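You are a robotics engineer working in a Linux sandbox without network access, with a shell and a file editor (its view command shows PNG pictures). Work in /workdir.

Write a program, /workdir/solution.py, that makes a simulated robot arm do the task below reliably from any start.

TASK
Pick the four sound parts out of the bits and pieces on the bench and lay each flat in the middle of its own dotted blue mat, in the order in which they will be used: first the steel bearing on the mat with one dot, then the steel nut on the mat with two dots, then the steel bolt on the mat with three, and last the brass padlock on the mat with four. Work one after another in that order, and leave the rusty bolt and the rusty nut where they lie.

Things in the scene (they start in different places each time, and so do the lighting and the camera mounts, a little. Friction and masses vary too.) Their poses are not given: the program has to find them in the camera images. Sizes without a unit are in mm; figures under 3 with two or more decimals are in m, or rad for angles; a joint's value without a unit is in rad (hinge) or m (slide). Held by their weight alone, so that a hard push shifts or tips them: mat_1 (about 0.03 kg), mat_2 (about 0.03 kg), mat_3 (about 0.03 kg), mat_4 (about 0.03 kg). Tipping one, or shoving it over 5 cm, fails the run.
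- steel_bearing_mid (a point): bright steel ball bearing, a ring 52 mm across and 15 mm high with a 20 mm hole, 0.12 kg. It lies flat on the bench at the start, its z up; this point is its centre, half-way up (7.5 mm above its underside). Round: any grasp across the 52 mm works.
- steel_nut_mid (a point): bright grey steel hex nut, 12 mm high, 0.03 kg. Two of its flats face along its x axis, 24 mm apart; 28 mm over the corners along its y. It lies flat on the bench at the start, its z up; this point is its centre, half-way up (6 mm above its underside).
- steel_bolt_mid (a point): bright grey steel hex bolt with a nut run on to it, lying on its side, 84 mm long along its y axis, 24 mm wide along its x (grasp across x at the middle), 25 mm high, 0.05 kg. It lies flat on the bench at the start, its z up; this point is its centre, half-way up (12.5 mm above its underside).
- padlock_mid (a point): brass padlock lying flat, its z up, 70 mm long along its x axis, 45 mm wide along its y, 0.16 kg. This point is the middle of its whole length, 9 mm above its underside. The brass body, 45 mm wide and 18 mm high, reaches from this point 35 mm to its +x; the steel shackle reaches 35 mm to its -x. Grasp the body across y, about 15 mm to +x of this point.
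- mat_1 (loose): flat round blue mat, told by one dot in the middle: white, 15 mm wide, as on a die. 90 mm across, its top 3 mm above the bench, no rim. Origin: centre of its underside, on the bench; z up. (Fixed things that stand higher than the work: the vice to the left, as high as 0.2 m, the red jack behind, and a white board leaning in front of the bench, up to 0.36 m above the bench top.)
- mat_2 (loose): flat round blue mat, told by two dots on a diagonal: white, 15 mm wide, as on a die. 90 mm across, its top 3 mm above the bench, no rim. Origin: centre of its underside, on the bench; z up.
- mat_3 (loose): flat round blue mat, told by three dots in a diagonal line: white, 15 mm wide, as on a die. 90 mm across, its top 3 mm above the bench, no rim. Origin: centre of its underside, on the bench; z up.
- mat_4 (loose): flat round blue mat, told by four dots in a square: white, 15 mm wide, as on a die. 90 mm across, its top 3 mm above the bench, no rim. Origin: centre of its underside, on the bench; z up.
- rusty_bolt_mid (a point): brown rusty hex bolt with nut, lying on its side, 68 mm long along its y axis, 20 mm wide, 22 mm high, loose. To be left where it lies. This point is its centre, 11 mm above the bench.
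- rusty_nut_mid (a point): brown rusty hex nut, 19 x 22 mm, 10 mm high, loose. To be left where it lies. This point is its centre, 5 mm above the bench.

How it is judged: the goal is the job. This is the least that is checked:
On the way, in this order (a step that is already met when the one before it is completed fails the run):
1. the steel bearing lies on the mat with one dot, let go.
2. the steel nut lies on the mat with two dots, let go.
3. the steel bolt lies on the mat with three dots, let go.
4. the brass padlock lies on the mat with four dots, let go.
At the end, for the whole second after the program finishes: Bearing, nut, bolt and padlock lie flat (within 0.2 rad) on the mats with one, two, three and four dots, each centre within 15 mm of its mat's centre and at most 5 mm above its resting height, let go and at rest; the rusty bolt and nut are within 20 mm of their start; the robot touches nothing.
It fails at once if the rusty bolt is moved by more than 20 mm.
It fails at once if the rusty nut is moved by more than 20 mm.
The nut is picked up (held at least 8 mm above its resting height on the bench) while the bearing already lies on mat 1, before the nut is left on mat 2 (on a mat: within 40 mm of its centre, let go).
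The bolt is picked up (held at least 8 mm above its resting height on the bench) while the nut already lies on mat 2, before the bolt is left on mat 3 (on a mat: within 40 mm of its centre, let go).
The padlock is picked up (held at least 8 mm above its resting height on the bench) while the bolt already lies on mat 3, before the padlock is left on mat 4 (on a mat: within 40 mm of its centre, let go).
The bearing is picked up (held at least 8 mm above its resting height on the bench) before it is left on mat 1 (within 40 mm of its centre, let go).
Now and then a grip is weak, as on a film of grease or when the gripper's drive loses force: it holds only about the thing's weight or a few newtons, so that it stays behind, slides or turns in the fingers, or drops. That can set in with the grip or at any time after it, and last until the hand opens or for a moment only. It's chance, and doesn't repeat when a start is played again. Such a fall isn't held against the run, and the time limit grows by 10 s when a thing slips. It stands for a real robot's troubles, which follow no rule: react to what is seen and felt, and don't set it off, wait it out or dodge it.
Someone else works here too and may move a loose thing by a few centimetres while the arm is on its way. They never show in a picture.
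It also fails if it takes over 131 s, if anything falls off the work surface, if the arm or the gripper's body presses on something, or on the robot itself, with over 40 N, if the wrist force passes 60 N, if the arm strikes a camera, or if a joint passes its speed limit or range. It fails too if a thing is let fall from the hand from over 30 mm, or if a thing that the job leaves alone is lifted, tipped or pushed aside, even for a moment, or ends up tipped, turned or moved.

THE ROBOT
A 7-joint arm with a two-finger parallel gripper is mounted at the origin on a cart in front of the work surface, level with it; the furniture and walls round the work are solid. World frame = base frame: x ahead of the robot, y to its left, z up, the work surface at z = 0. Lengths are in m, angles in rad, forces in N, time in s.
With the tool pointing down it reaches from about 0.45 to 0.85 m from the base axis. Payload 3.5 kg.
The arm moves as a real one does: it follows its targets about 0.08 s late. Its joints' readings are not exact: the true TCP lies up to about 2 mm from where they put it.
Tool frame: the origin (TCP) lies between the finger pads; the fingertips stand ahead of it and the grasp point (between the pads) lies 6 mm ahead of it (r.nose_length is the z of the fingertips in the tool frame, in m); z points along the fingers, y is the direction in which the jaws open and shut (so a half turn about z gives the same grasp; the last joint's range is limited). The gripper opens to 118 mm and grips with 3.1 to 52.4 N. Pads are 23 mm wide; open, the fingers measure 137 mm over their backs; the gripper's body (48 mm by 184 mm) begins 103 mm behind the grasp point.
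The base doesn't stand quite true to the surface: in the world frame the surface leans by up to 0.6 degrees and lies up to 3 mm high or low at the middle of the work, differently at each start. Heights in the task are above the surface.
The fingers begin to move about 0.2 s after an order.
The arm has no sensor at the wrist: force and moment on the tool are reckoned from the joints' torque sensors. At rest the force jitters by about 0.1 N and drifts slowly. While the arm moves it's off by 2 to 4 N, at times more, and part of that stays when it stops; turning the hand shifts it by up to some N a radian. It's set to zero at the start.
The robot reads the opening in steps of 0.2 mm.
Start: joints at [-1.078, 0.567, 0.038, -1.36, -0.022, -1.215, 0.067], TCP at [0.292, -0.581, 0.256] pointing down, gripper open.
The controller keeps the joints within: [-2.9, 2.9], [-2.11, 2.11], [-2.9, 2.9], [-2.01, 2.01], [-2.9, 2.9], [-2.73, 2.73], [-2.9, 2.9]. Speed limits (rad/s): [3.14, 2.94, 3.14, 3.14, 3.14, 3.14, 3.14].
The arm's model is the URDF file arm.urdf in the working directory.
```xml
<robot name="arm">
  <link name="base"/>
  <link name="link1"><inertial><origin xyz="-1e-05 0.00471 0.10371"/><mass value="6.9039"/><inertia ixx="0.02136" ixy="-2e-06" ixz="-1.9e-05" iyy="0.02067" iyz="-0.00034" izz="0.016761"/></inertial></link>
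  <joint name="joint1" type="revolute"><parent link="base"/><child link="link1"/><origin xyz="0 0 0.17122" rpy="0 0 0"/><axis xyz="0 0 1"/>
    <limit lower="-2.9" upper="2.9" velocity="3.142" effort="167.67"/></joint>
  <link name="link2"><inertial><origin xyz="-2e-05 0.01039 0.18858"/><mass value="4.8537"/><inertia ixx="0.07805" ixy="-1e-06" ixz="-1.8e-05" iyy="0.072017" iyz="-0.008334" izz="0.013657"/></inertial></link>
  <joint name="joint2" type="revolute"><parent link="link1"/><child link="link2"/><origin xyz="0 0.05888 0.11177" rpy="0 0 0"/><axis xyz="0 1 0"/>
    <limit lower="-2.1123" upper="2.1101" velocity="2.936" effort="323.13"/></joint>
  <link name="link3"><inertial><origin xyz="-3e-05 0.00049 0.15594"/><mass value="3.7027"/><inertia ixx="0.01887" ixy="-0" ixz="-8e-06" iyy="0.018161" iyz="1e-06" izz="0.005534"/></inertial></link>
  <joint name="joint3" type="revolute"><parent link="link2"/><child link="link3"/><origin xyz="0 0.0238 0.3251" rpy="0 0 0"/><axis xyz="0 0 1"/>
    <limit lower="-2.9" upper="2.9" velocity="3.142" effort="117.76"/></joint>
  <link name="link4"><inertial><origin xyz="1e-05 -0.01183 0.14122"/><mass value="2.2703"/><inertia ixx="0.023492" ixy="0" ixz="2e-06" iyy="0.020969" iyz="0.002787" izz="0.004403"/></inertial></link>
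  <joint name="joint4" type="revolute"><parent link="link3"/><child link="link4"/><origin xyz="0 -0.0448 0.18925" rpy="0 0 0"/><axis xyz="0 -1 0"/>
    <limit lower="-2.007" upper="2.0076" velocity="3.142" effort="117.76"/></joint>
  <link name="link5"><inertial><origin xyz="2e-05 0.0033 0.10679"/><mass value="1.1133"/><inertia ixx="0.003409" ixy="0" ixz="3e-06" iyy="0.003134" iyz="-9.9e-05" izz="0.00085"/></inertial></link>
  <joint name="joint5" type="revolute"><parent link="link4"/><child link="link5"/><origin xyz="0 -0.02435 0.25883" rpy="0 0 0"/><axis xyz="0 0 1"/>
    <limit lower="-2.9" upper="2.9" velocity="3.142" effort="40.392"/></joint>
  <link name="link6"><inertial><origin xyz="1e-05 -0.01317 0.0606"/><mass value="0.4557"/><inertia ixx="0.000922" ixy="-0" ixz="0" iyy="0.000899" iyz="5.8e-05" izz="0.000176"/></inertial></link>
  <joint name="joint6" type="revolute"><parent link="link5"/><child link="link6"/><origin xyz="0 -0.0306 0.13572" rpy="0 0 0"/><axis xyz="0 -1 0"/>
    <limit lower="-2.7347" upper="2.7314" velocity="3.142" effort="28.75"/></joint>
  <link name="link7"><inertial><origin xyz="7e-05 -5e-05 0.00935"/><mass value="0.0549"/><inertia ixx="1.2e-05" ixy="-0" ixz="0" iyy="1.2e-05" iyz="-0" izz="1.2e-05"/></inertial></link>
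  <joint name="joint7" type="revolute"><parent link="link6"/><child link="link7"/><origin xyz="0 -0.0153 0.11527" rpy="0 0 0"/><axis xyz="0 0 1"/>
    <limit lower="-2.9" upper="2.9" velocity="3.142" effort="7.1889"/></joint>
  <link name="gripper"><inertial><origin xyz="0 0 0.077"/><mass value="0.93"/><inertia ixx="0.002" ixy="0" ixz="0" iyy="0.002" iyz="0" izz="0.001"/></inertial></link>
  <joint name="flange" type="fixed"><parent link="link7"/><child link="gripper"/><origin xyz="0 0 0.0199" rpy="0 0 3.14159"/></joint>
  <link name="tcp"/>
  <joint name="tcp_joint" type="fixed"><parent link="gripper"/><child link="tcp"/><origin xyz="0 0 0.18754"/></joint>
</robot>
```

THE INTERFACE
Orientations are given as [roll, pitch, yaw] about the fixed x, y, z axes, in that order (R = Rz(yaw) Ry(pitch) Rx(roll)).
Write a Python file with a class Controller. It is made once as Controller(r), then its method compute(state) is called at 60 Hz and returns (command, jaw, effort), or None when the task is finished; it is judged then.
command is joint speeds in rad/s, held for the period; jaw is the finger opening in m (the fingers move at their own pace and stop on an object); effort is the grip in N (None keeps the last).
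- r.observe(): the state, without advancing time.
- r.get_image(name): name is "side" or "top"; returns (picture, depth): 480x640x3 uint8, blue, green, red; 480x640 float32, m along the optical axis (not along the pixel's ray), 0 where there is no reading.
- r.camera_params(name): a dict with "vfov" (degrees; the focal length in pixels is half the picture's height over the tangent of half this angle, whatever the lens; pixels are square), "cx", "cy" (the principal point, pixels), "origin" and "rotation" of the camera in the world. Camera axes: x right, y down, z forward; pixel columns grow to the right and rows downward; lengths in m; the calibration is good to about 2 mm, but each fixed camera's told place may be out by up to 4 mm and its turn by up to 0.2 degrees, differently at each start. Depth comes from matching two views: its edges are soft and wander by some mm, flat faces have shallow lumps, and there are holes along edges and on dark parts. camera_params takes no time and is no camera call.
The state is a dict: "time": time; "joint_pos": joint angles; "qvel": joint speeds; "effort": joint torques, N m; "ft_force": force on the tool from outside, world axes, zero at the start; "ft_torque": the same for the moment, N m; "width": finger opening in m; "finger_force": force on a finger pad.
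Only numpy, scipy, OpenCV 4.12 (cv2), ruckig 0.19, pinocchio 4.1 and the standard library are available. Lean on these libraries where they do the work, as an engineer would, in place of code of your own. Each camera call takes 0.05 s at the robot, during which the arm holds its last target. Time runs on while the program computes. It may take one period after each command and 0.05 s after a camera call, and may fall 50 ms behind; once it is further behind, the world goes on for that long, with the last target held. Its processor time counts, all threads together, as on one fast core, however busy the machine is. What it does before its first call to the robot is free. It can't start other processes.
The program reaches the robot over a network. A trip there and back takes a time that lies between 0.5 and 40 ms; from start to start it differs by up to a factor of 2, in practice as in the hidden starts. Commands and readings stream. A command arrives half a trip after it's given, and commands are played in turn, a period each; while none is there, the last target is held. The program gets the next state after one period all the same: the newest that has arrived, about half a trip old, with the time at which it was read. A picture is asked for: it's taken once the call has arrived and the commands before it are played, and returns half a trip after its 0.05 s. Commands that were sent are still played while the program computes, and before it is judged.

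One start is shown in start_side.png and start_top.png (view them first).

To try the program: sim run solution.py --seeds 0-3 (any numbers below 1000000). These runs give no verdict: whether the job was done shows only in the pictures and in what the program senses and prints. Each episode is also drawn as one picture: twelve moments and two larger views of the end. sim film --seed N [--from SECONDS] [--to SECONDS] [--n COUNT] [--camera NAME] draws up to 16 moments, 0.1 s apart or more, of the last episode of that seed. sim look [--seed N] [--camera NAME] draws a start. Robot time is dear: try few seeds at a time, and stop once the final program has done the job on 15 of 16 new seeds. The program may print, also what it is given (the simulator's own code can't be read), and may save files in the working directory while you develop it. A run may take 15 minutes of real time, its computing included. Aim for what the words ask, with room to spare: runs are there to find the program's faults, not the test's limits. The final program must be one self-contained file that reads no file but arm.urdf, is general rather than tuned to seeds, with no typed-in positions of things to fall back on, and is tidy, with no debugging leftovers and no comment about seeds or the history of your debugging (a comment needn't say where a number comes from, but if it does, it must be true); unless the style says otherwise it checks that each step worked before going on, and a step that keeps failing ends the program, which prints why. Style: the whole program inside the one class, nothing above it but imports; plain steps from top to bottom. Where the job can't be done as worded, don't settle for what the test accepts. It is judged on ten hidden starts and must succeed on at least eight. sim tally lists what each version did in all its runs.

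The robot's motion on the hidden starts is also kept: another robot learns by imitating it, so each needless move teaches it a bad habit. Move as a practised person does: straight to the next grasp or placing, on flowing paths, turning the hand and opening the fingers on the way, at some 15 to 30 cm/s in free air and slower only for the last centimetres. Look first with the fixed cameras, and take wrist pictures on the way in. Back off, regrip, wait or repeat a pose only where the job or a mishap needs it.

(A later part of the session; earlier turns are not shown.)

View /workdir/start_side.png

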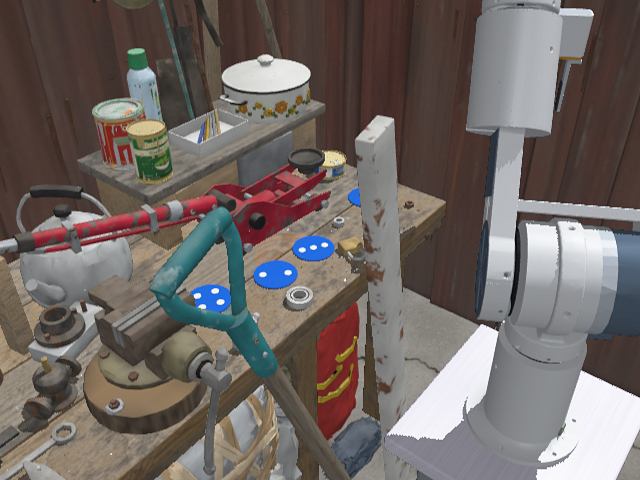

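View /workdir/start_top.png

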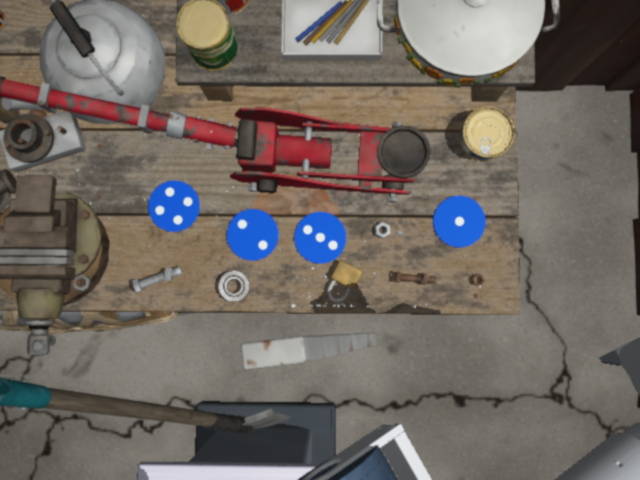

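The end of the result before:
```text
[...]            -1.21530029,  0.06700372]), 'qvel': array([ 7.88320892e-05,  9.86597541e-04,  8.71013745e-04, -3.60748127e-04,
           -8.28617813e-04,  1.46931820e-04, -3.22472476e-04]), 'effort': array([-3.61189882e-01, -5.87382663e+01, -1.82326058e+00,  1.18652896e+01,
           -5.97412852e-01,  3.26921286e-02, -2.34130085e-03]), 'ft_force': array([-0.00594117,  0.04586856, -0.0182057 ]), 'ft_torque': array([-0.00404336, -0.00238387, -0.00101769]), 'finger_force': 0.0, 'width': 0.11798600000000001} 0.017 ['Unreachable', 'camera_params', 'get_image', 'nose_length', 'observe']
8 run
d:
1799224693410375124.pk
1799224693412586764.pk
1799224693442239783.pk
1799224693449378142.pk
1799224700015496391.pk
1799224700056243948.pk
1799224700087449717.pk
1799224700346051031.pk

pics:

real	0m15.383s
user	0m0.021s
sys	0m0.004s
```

```bash
cd /workdir; cat > v.py <<'E'
import numpy as np, pickle, glob, cv2
from scipy.spatial.transform import Rotation as R
def load():
    return [pickle.load(open(f,'rb')) for f in sorted(glob.glob('d/*.pk'))]
def cloud(dep,p):
    f=240/np.tan(np.radians(p['vfov'])/2)
    u,v=np.meshgrid(np.arange(640),np.arange(480))
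    P=np.stack([(u-p['cx'])/f*dep,(v-p['cy'])/f*dep,dep],-1)
    return P@R.from_euler('xyz',p['rotation']).as_matrix().T+p['origin']
if __name__=='__main__':
    Ds=load()
    rows=[cv2.resize(D['top'][0][0][140:380,40:600],None,fx=1.6,fy=1.6,interpolation=cv2.INTER_CUBIC) for D in Ds]
    cv2.imwrite('a.png',np.vstack([np.hstack(rows[i:i+2]) for i in range(0,8,2)]))
    D=Ds[0]; im,dep=D['top'][0]; P=cloud(dep,D['topp'])
    z=np.clip((P[...,2]+0.01)/0.05*255,0,255).astype('u1'); z=cv2.applyColorMap(z,cv2.COLORMAP_JET); z[dep==0]=0
    z2=np.clip((P[...,2]+0.01)/0.4*255,0,255).astype('u1'); z2=cv2.applyColorMap(z2,cv2.COLORMAP_JET); z2[dep==0]=0
    cv2.imwrite('b.png',np.vstack([cv2.resize(x[140:380,0:600],None,fx=2.5,fy=2.5,interpolation=cv2.INTER_NEAREST) for x in (im,z,z2)]))
E
python3 v.py
```

View /workdir/a.png

View /workdir/b.png

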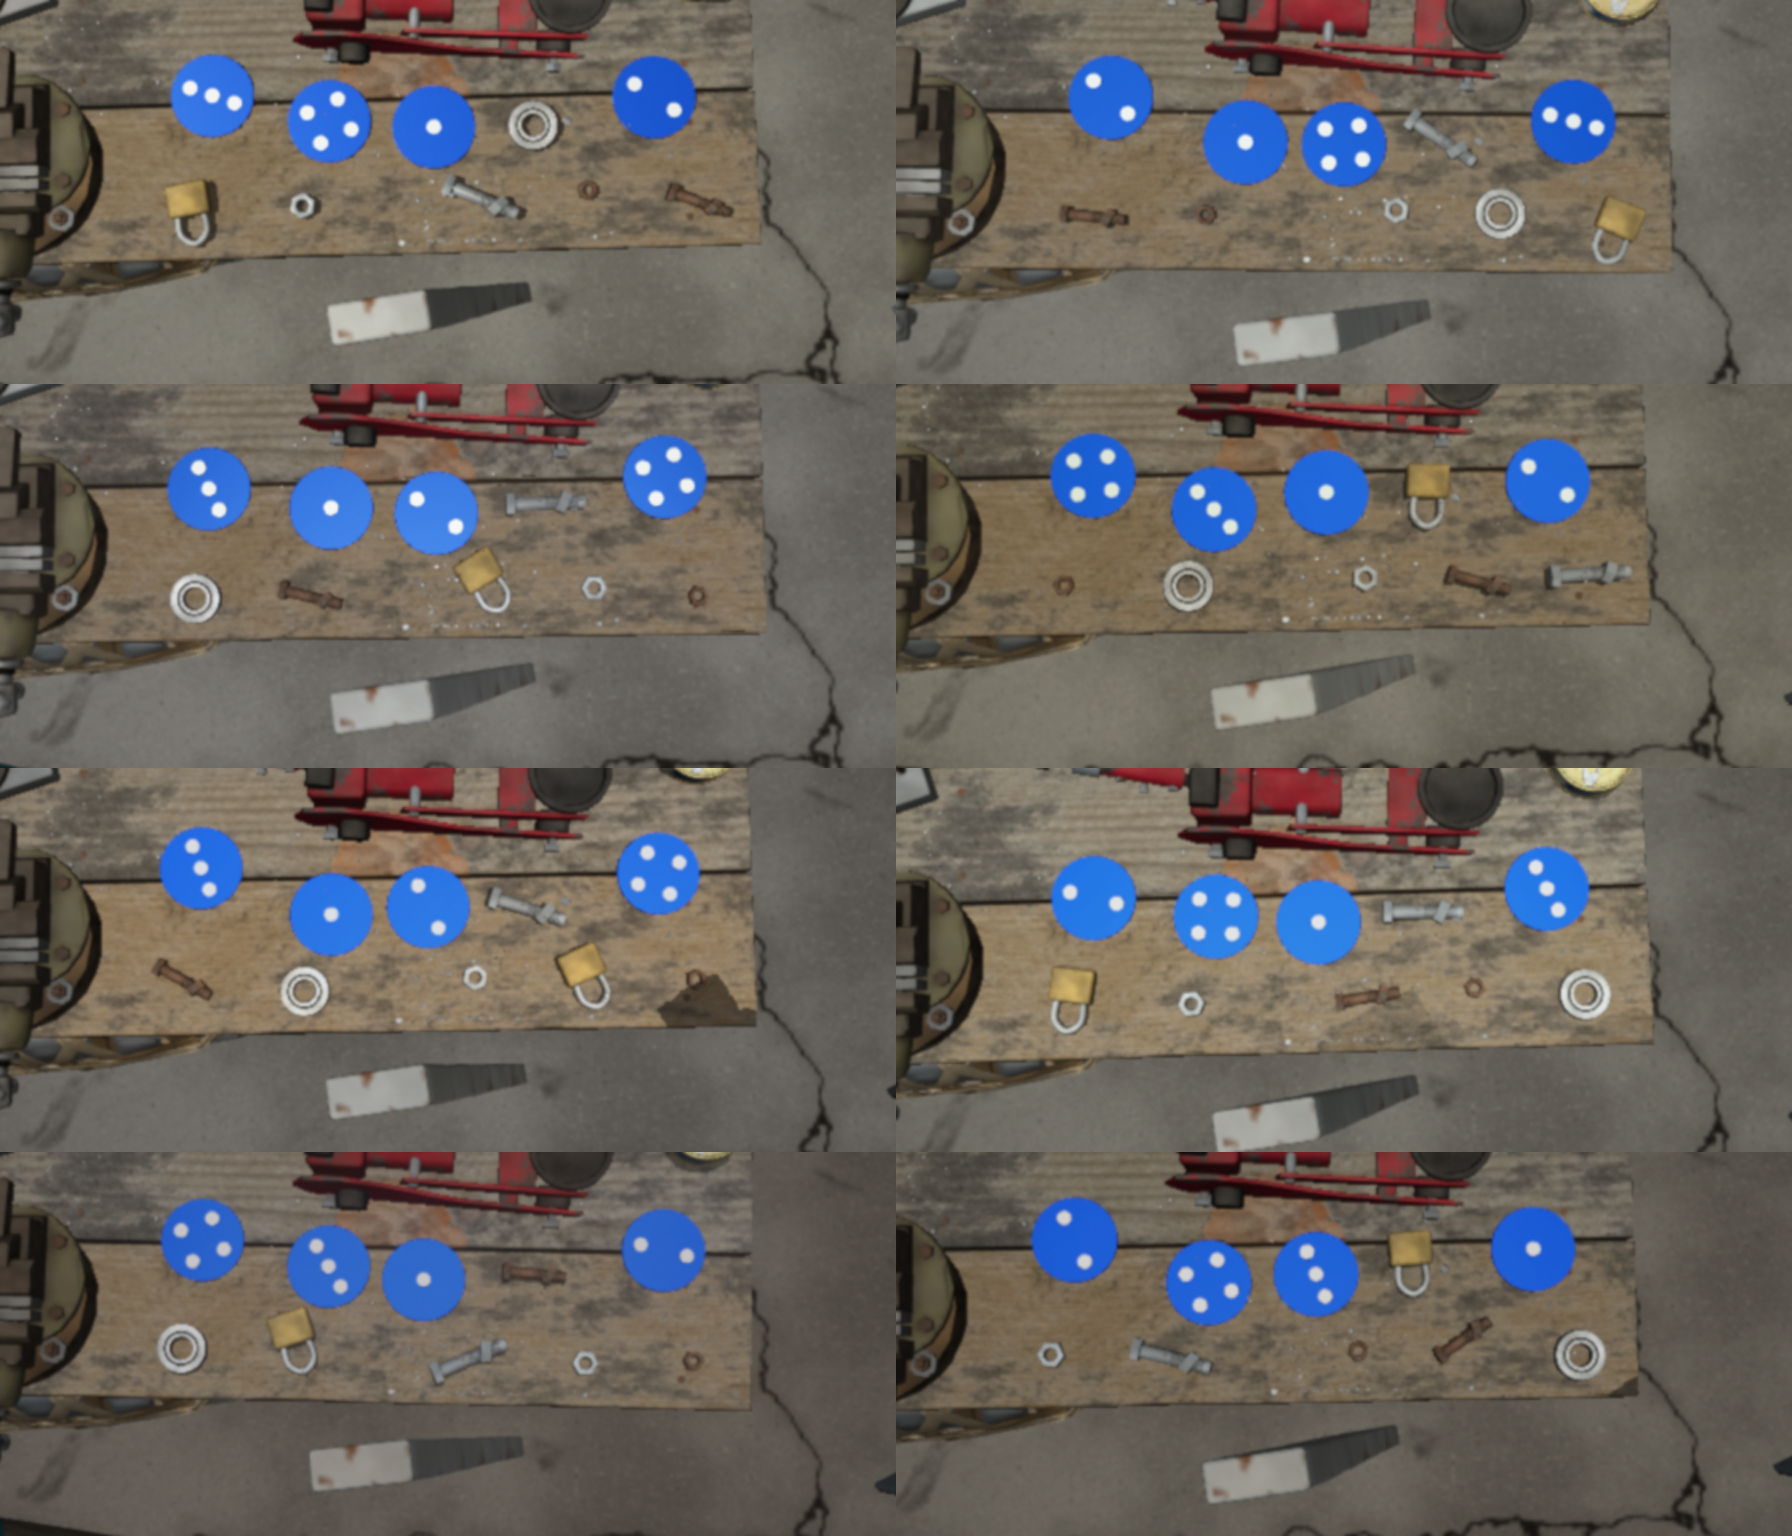

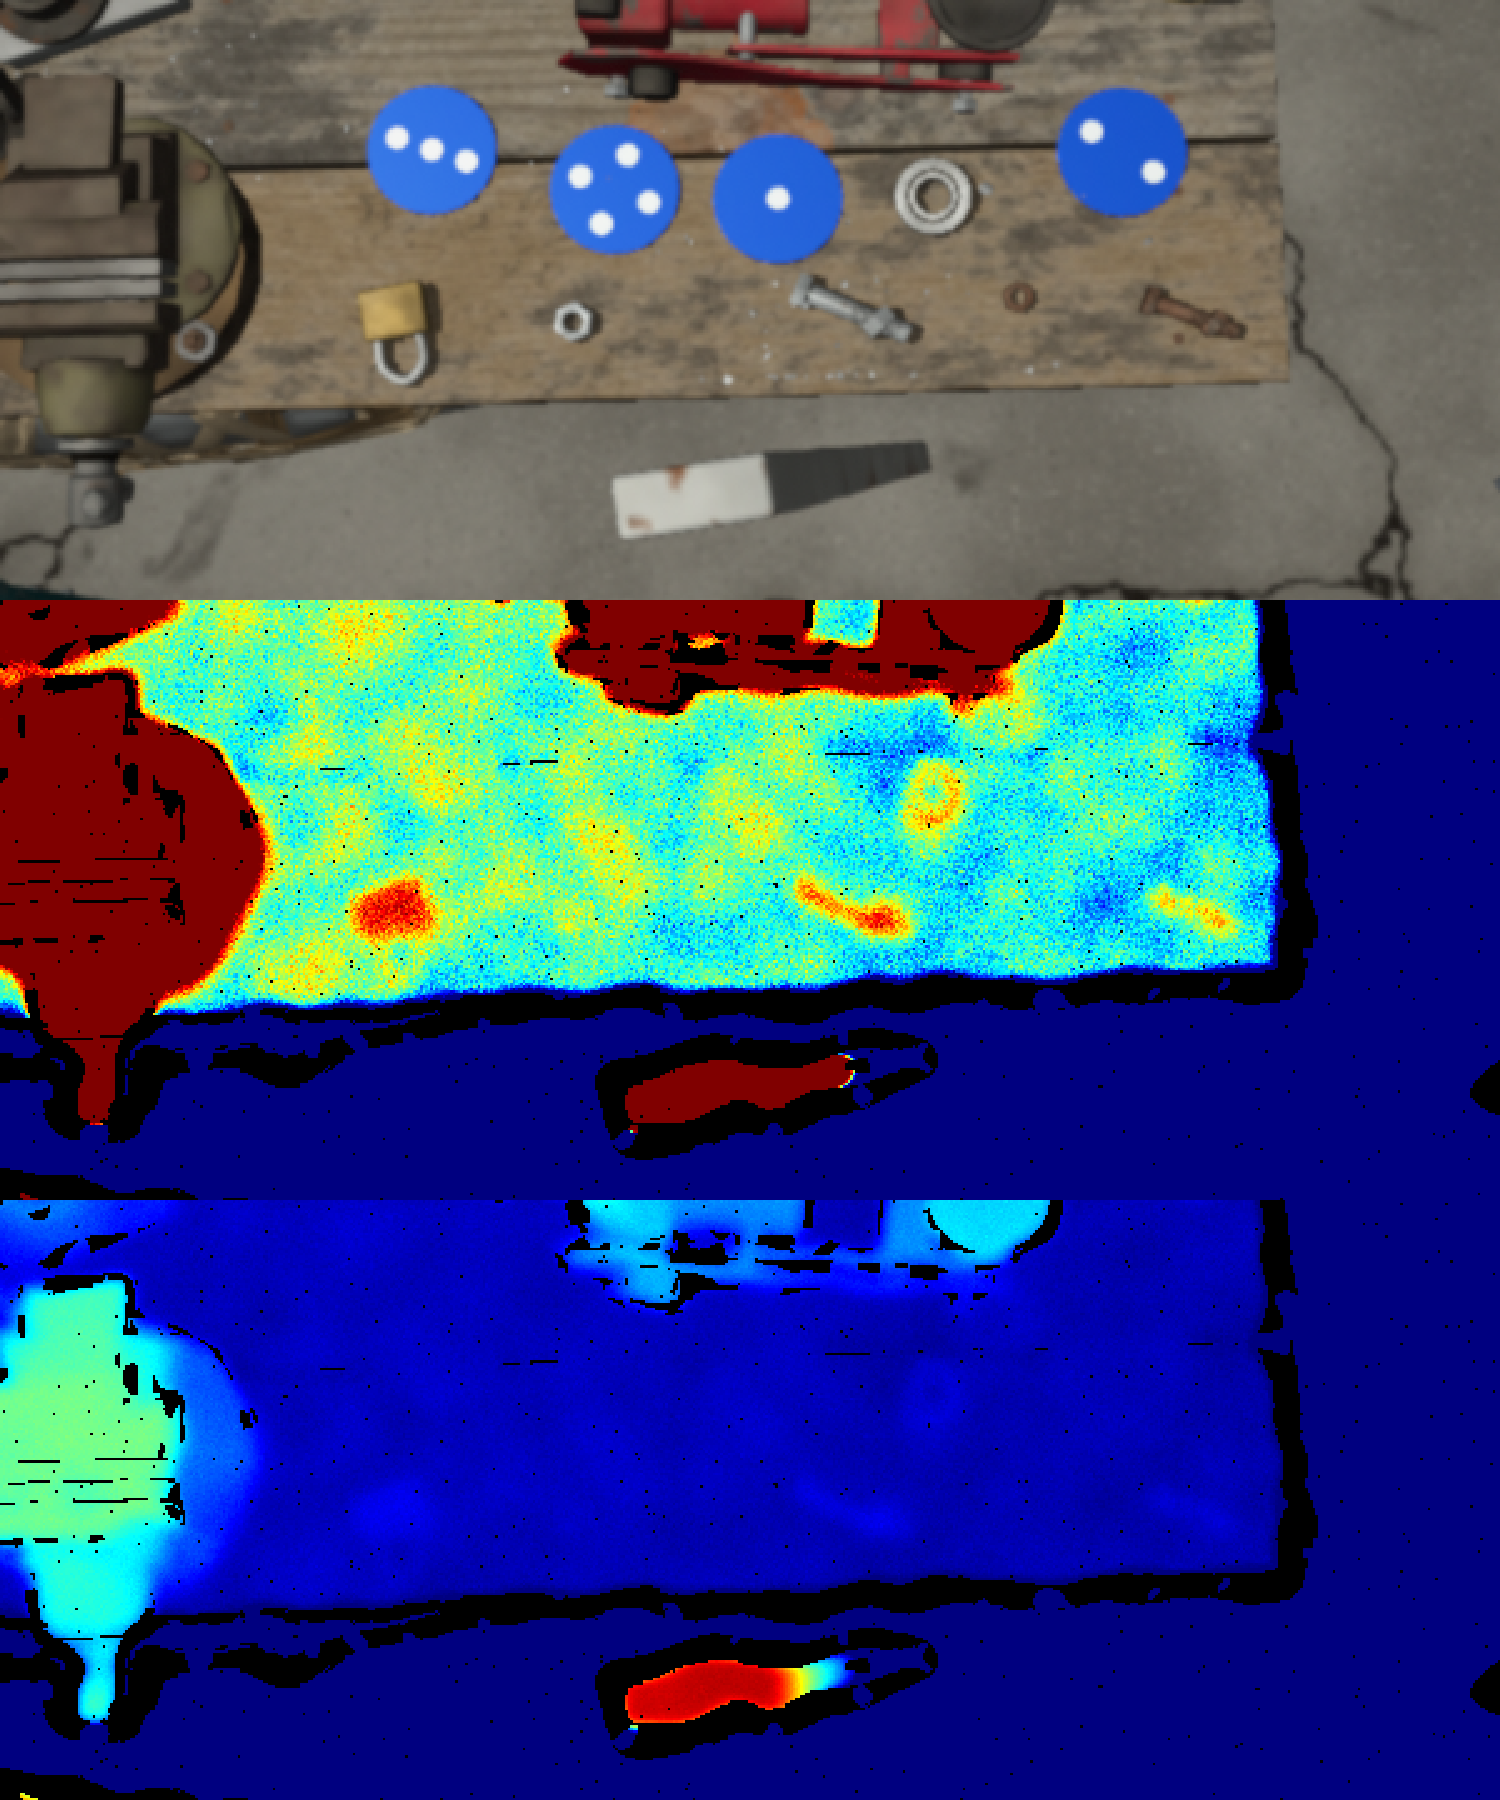

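```bash
cd /workdir; cat > g.py <<'E'
from v import *
Ds=load()
np.set_printoptions(precision=4,suppress=True,linewidth=150)
def plane(P,dep):
    m=(dep>0)&(abs(P[...,2])<0.03)&(P[...,0]>0.4)&(P[...,0]<0.8)&(abs(P[...,1]+.1)<.45)
    Q=P[m]; A=np.c_[Q[:,0]-.55,Q[:,1]+.12,np.ones(len(Q))]; k=np.ones(len(Q),bool)
    for t in (.015,.01,.007,.007):
        c=np.linalg.lstsq(A[k],Q[k,2],rcond=None)[0]; k=abs(A@c-Q[:,2])<t
    return c,k.sum()
def mats(im,p,z=.003):
    h=cv2.cvtColor(im,cv2.COLOR_BGR2HSV); m=((h[...,0]>100)&(h[...,0]<120)&(h[...,1]>130)&(h[...,2]>90)).astype('u1')
    f=240/np.tan(np.radians(p['vfov'])/2); out=[]
    for c in cv2.findContours(m,cv2.RETR_EXTERNAL,cv2.CHAIN_APPROX_NONE)[0]:
        if cv2.contourArea(c)<300: continue
        c=c[:,0].astype(float); d=np.c_[(c[:,0]-p['cx'])/f,(c[:,1]-p['cy'])/f,np.ones(len(c))]@R.from_euler('xyz',p['rotation']).as_matrix().T
        Q=p['origin']+d*((z-p['origin'][2])/d[:,2:])
        s=np.linalg.lstsq(np.c_[2*Q[:,:2],np.ones(len(Q))],(Q[:,:2]**2).sum(1),rcond=None)[0]
        out.append([s[0],s[1],np.sqrt(s[2]+s[0]**2+s[1]**2),np.linalg.norm(Q[:,:2]-s[:2],axis=1).std()])
    return np.array(sorted(out,key=lambda a:a[1]))
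for D in Ds:
    for n in('top','side'):
        for im,dep in D[n][:2]: print(n,*plane(cloud(dep,D[n+'p']),dep))
    print(mats(D['top'][0][0],D['topp']));print(mats(D['side'][0][0],D['sidep']))
D=Ds[0]
# height map
H=np.full((260,300),-.1)
for n in('top','side'):
    dep=D[n][0][1];P=cloud(dep,D[n+'p'])[dep>0]
    i=((1.1-P[:,0])/.005).astype(int);j=((.7-P[:,1])/.005).astype(int);k=(i>=0)&(i<260)&(j>=0)&(j<300)
    np.maximum.at(H,(i[k],j[k]),P[k,2])
z=cv2.applyColorMap(np.clip(H/.5*255,0,255).astype('u1'),cv2.COLORMAP_JET);z[H<-.05]=0
z=cv2.resize(z,None,fx=4,fy=4,interpolation=0)
for x in np.arange(0,1.1,.1): cv2.line(z,(0,int((1.1-x)*800)),(1200,int((1.1-x)*800)),(255,255,255));cv2.putText(z,'%.1f'%x,(0,int((1.1-x)*800)),0,.5,(255,255,255))
for y in np.arange(-.7,.7,.1): cv2.line(z,(int((.7-y)*800),0),(int((.7-y)*800),1040),(255,255,255));cv2.putText(z,'%.1f'%y,(int((.7-y)*800),15),0,.5,(255,255,255))
cv2.imwrite('a.png',z)
cv2.imwrite('b.png',np.vstack([np.hstack([cv2.resize(D['side'][0][0][150:350,150:470],None,fx=2.5,fy=2.5,interpolation=2) for D in Ds[i:i+2]]) for i in (0,2,4)]))
E
python3 g.py
```

View /workdir/a.png

View /workdir/b.png

```text
top [0.0052 0.0094 0.0121] 60356
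top [0.0055 0.008  0.0123] 59833
side [ 0.0162  0.0131 -0.0056] 13980
[[ 0.5717 -0.3774  0.0439  0.0006]
 [ 0.5465 -0.1389  0.0438  0.0005]
 [ 0.5564 -0.0261  0.0439  0.0006]
 [ 0.5878  0.1     0.0441  0.0006]]
[[ 0.5437 -0.129   0.0434  0.0009]
 [ 0.5541 -0.0181  0.0436  0.0007]
 [ 0.5886  0.1094  0.0399  0.0063]]
top [ 0.0014  0.0054 -0.001 ] 62878
top [-0.0007  0.0053 -0.0014] 62287
side [0.0098 0.013  0.002 ] 13464
[[ 0.5695 -0.3838  0.0441  0.0005]
 [ 0.5444 -0.14    0.0439  0.0005]
 [ 0.5462 -0.0353  0.044   0.0005]
 [ 0.5935  0.109   0.0441  0.0005]]
[[ 0.5348 -0.132   0.0431  0.001 ]
 [ 0.5372 -0.0292  0.0433  0.0009]
 [ 0.5897  0.1061  0.0329  0.0065]]
top [0.0099 0.0002 0.0054] 59675
top [0.0096 0.0009 0.005 ] 60507
side [ 0.0168 -0.0002  0.001 ] 13246
[[ 0.5767 -0.3855  0.0439  0.0006]
 [ 0.5409 -0.1396  0.0437  0.0006]
 [ 0.548  -0.0266  0.0437  0.0005]
 [ 0.5703  0.1047  0.0439  0.0005]]
[[ 0.5404 -0.137   0.0438  0.0009]
 [ 0.5478 -0.0238  0.0438  0.0009]
 [ 0.5841  0.1062  0.0328  0.0032]]
top [-0.0051  0.0007 -0.0051] 62140
top [-0.0072  0.0014 -0.0051] 62844
side [ 0.0039 -0.0018 -0.0007] 13602
[[ 0.5584 -0.3771  0.044   0.0005]
 [ 0.5505 -0.1426  0.0438  0.0005]
 [ 0.5348 -0.0233  0.0439  0.0005]
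 [ 0.5729  0.1039  0.044   0.0005]]
[[ 0.551  -0.1479  0.0436  0.001 ]
 [ 0.5353 -0.0286  0.0437  0.0007]
 [ 0.5784  0.1003  0.0383  0.0052]]
top [-0.0044  0.012   0.0059] 59259
top [-0.0034  0.012   0.0059] 59742
side [0.0099 0.0117 0.0033] 14205
[[ 0.572  -0.3843  0.0436  0.0006]
 [ 0.5405 -0.135   0.0435  0.0006]
 [ 0.5346 -0.03    0.0438  0.0005]
 [ 0.5875  0.1105  0.0439  0.0005]]
[[ 0.54   -0.133   0.0434  0.001 ]
 [ 0.5342 -0.0289  0.0436  0.0009]
 [ 0.5864  0.1021  0.0383  0.0053]]
top [-0.0017 -0.0027 -0.0005] 62299
top [-0.001  -0.0029 -0.0007] 62891
side [ 0.0082 -0.0046  0.0006] 13657
[[ 0.5685 -0.3793  0.0439  0.0006]
 [ 0.5406 -0.1361  0.0437  0.0005]
 [ 0.55   -0.0277  0.0437  0.0005]
 [ 0.5736  0.101   0.0438  0.0005]]
[[ 0.543  -0.1345  0.0433  0.0009]
 [ 0.5519 -0.0265  0.0433  0.0008]
 [ 0.581   0.1028  0.0366  0.0054]]
top [-0.0057  0.0009  0.0078] 60032
top [-0.0043  0.0001  0.0078] 59736
side [0.0091 0.0057 0.0022] 13406
[[ 0.5794 -0.3937  0.044   0.0005]
 [ 0.5419 -0.1352  0.0438  0.0005]
 [ 0.5539 -0.0319  0.0438  0.0005]
 [ 0.5796  0.1056  0.044   0.0006]]
[[ 0.5431 -0.1347  0.0438  0.0009]
 [ 0.5568 -0.0316  0.0431  0.0023]
 [ 0.5883  0.1078  0.0374  0.0057]]
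top [ 0.0138  0.01   -0.0041] 62221
top [ 0.0131  0.0074 -0.0038] 62557
side [0.0159 0.0034 0.0049] 14035
[[ 0.5673 -0.3782  0.0441  0.0005]
 [ 0.5442 -0.1476  0.044   0.0005]
 [ 0.5373 -0.0342  0.0442  0.0005]
 [ 0.5842  0.1063  0.0442  0.0005]]
[[ 0.5436 -0.1465  0.0437  0.0009]
 [ 0.5371 -0.0336  0.0439  0.0009]
 [ 0.596   0.1058  0.0344  0.0043]]
```

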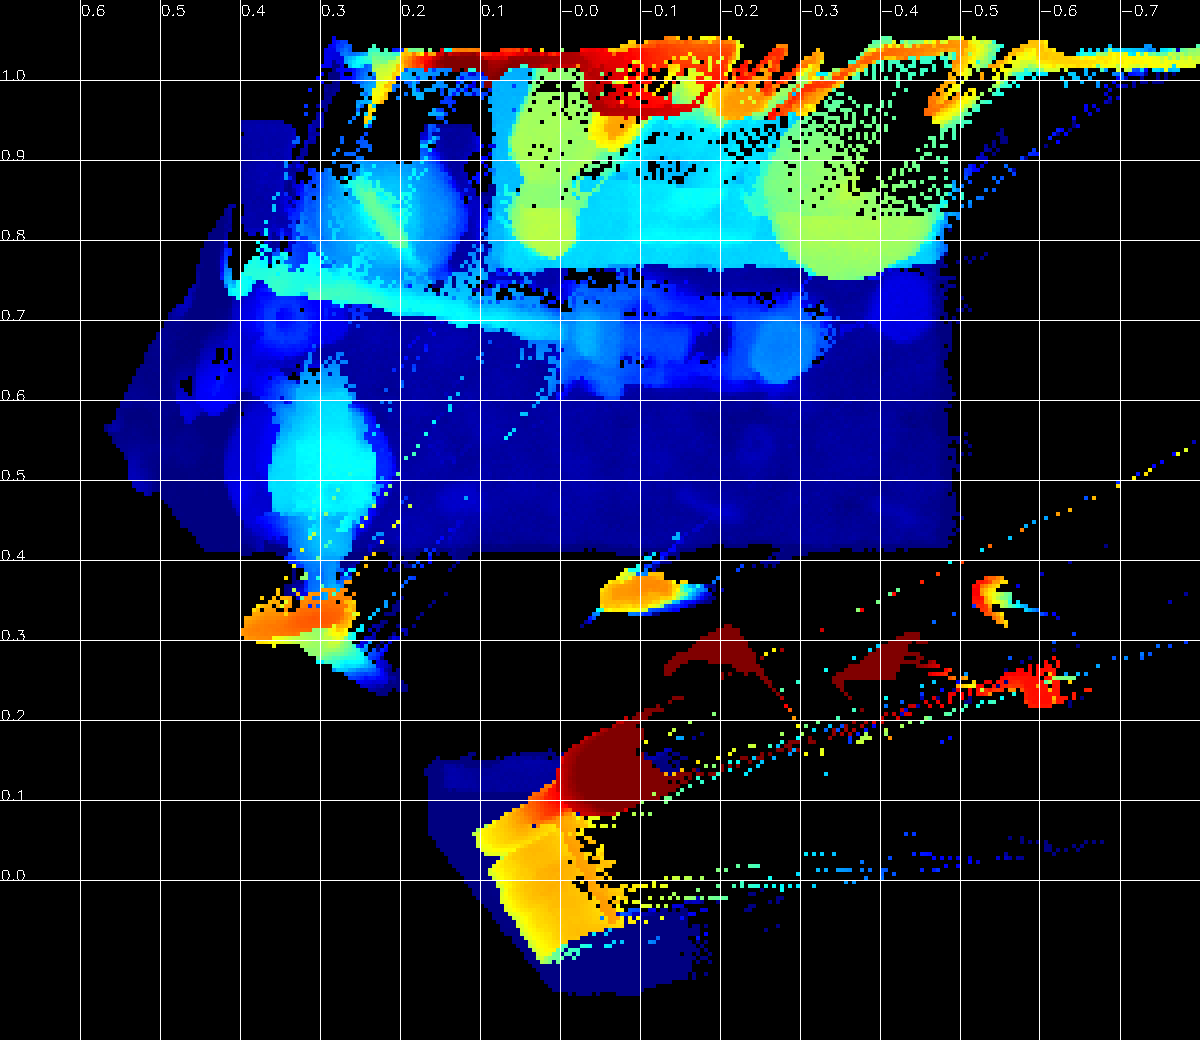

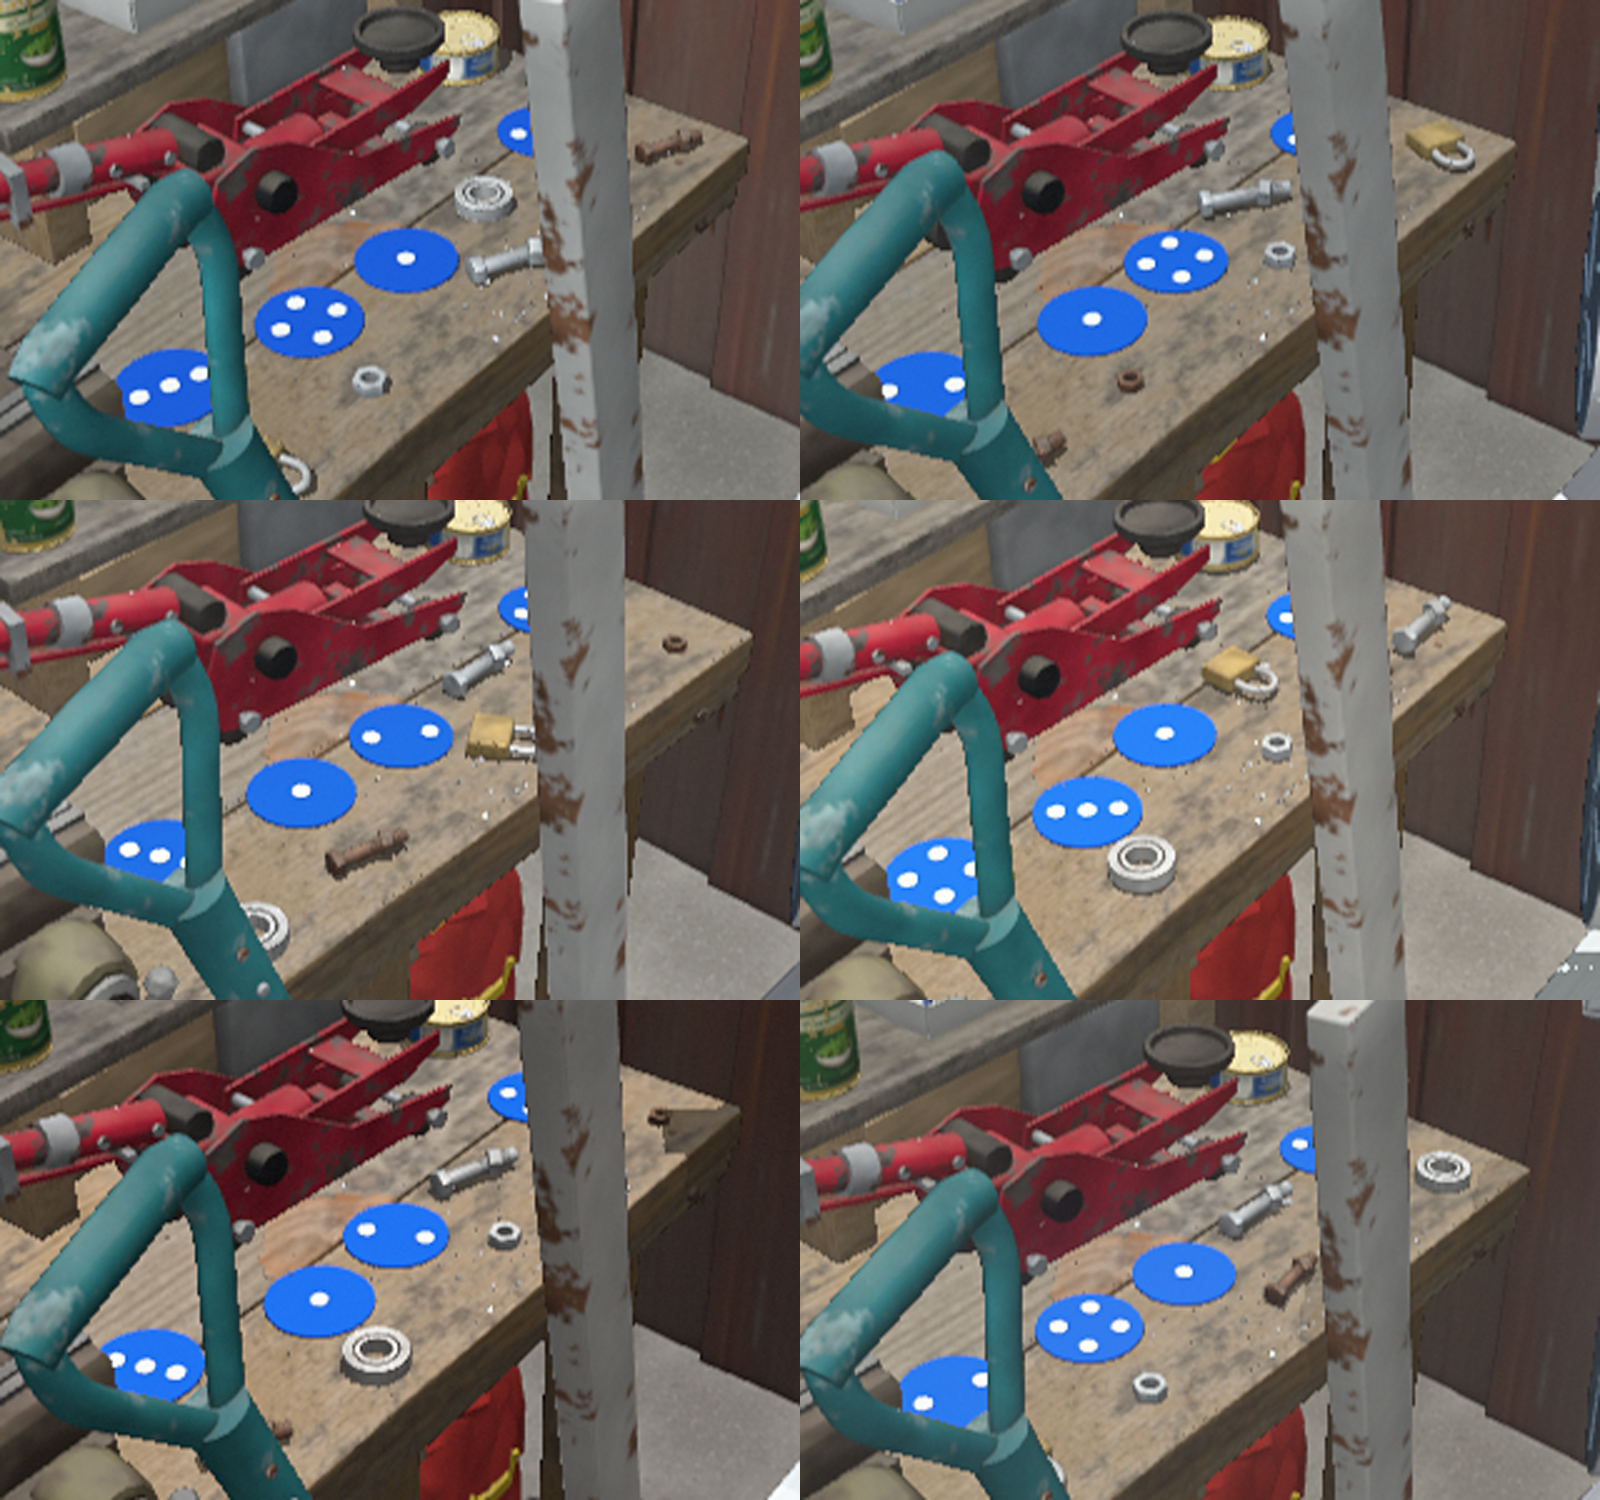

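```bash
cd /workdir; sim look --seed 0; sim look --seed 0 --camera foo; ls pics; cat > k.py <<'E'
import numpy as np, pinocchio as pin
from scipy.optimize import least_squares
from scipy.spatial.transform import Rotation as R
np.set_printoptions(precision=3,suppress=True,linewidth=150)
m=pin.buildModelFromUrdf('arm.urdf');d=m.createData();f=m.getFrameId('tcp')
q0=np.array([-1.078,0.567,0.038,-1.36,-0.022,-1.215,0.067])
pin.framesForwardKinematics(m,d,q0);print(d.oMf[f]);print([d.oMi[i].translation for i in range(1,8)])
for p in [(.465,-.03),(.45,-.03),(.465,-.17),(.465,.11),(.545,-.03),(.465,-.3)]:
  for t in (0,6,12):
    Rt=(R.from_euler('y',t,degrees=True)*R.from_euler('y',np.pi)).as_matrix()
    def res(q):
        pin.framesForwardKinematics(m,d,q);M=d.oMf[f]
        return np.r_[(M.translation-[*p,.02])*100,pin.log3(M.rotation@Rt.T)*30,.05*q[2]]
    s=least_squares(res,[0,.3,0,-1.8,0,-1,0],bounds=(m.lowerPositionLimit+.04,m.upperPositionLimit-.04))
    print(p,t,s.x,np.linalg.norm(s.fun[:6]).round(3),d.oMi[6].translation)
E
python3 k.py
```

```text
picture: /workdir/pics/look_1.png
look_1.png
  R =
    0.448889    -0.893588 -0.000187059
   -0.893588    -0.448889 -0.000106949
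 1.15995e-05  0.000215162           -1
  p =  0.291847 -0.580897  0.255304

[array([0.   , 0.   , 0.171]), array([0.052, 0.028, 0.283]), array([ 0.155, -0.115,  0.557]), array([ 0.165, -0.227,  0.716]), array([ 0.267, -0.448,  0.625]), array([ 0.305, -0.573,  0.578]), array([ 0.292, -0.581,  0.463])]
(0.465, -0.03) 0 [-0.061  0.661  0.144 -1.967 -0.22  -0.635 -2.86 ] 4.75 [0.525 0.006 0.342]
(0.465, -0.03) 6 [-0.147  0.665  0.238 -1.967 -0.25  -0.706 -2.86 ] 2.733 [ 0.532 -0.005  0.339]
(0.465, -0.03) 12 [-0.22   0.673  0.32  -1.967 -0.274 -0.775 -2.86 ] 0.693 [ 0.537 -0.013  0.336]
(0.45, -0.03) 0 [-0.034  0.663  0.119 -1.967 -0.203 -0.651 -2.86 ] 5.725 [0.523 0.01  0.342]
(0.45, -0.03) 6 [-0.122  0.666  0.214 -1.967 -0.234 -0.722 -2.86 ] 3.719 [ 0.53  -0.     0.338]
(0.45, -0.03) 12 [-0.197  0.675  0.298 -1.967 -0.259 -0.789 -2.86 ] 1.689 [ 0.536 -0.009  0.334]
(0.465, -0.17) 0 [-0.604  0.685  0.499 -1.967 -0.526 -0.738 -2.86 ] 5.026 [ 0.532 -0.154  0.34 ]
(0.465, -0.17) 6 [-0.647  0.697  0.561 -1.967 -0.54  -0.813 -2.86 ] 2.894 [ 0.535 -0.156  0.338]
(0.465, -0.17) 12 [-0.677  0.71   0.609 -1.967 -0.55  -0.883 -2.86 ] 0.756 [ 0.539 -0.156  0.335]
(0.465, 0.11) 0 [ 0.363  0.672 -0.067 -1.967  0.048 -0.55  -2.86 ] 2.001 [0.485 0.14  0.344]
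(0.465, 0.11) 6 [ 0.254  0.664  0.039 -1.967  0.007 -0.615 -2.86 ] 0.184 [0.497 0.126 0.341]
(0.465, 0.11) 12 [ 0.197  0.696  0.096 -1.896 -0.006 -0.754 -2.86 ] 0.0 [0.528 0.125 0.337]
(0.545, -0.03) 0 [-0.182  0.667  0.26  -1.948 -0.302 -0.564 -2.86 ] 0.0 [ 0.541 -0.015  0.343]
(0.545, -0.03) 6 [-0.218  0.704  0.321 -1.862 -0.305 -0.731 -2.86 ] 0.0 [ 0.575 -0.015  0.341]
(0.545, -0.03) 12 [-0.243  0.751  0.37  -1.773 -0.306 -0.892 -2.86 ] 0.0 [ 0.608 -0.015  0.337]
(0.465, -0.3) 0 [-1.138  0.793  0.933 -1.967 -0.829 -0.903 -2.86 ] 2.818 [ 0.499 -0.297  0.342]
(0.465, -0.3) 6 [-1.121  0.796  0.934 -1.967 -0.825 -0.962 -2.86 ] 0.735 [ 0.505 -0.288  0.341]
(0.465, -0.3) 12 [-1.097  0.834  0.953 -1.914 -0.816 -1.089 -2.86 ] 0.0 [ 0.528 -0.285  0.337]
refused: cameras: side, top
```

```bash
cd /workdir; sed -i "s/R.from_euler('y',np.pi)/R.from_euler('x',np.pi)/; s/\[0,.3,0,-1.8,0,-1,0\]/[0,.6,0,-1.8,0,-.7,0]/" k.py; python3 k.py | tail -18
```

View /workdir/pics/look_1.png

```text
(0.465, -0.03) 0 [ 0.279  0.741 -0.405 -1.967  0.542 -0.541 -0.504] 0.0 [ 0.472 -0.017  0.343]
(0.465, -0.03) 6 [ 0.082  0.683 -0.109 -1.967  0.121 -0.603 -0.109] 0.0 [ 0.5   -0.015  0.341]
(0.465, -0.03) 12 [ 0.004  0.702 -0.    -1.908  0.001 -0.741  0.003] 0.0 [ 0.532 -0.015  0.336]
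(0.45, -0.03) 0 [ 0.373  0.796 -0.563 -1.967  0.746 -0.596 -0.695] 0.0 [ 0.46  -0.018  0.343]
(0.45, -0.03) 6 [ 0.181  0.709 -0.252 -1.967  0.284 -0.607 -0.265] 0.0 [ 0.488 -0.015  0.341]
(0.45, -0.03) 12 [ 0.005  0.686 -0.    -1.95   0.001 -0.715  0.003] 0.0 [ 0.517 -0.015  0.336]
(0.465, -0.17) 0 [-0.187  0.682 -0.139 -1.967  0.182 -0.504 -0.455] 0.0 [ 0.472 -0.156  0.343]
(0.465, -0.17) 6 [-0.267  0.686 -0.    -1.929 -0.047 -0.628 -0.228] 0.0 [ 0.502 -0.155  0.341]
(0.465, -0.17) 12 [-0.251  0.729 -0.    -1.845 -0.074 -0.772 -0.193] 0.0 [ 0.535 -0.155  0.335]
(0.465, 0.11) 0 [ 0.502  0.711 -0.293 -1.967  0.391 -0.518 -0.066] 0.0 [0.466 0.125 0.343]
(0.465, 0.11) 6 [ 0.28   0.669 -0.    -1.962  0.05  -0.611  0.238] 0.0 [0.495 0.125 0.341]
(0.465, 0.11) 12 [ 0.263  0.713  0.    -1.87   0.078 -0.763  0.201] 0.0 [0.529 0.125 0.336]
(0.545, -0.03) 0 [ 0.004  0.703 -0.    -1.87   0.    -0.568  0.004] 0.0 [ 0.545 -0.015  0.343]
(0.545, -0.03) 6 [ 0.004  0.744  0.    -1.774  0.001 -0.728  0.004] 0.0 [ 0.579 -0.015  0.341]
(0.545, -0.03) 12 [ 0.004  0.792  0.    -1.677  0.001 -0.882  0.003] 0.0 [ 0.612 -0.015  0.336]
(0.465, -0.3) 0 [-0.514  0.712 -0.    -1.849  0.    -0.581 -0.514] 0.0 [ 0.473 -0.287  0.343]
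(0.465, -0.3) 6 [-0.486  0.747 -0.    -1.776 -0.075 -0.713 -0.427] 0.0 [ 0.505 -0.286  0.34 ]
(0.465, -0.3) 12 [-0.461  0.79  -0.    -1.697 -0.124 -0.847 -0.37 ] 0.0 [ 0.538 -0.286  0.335]
```

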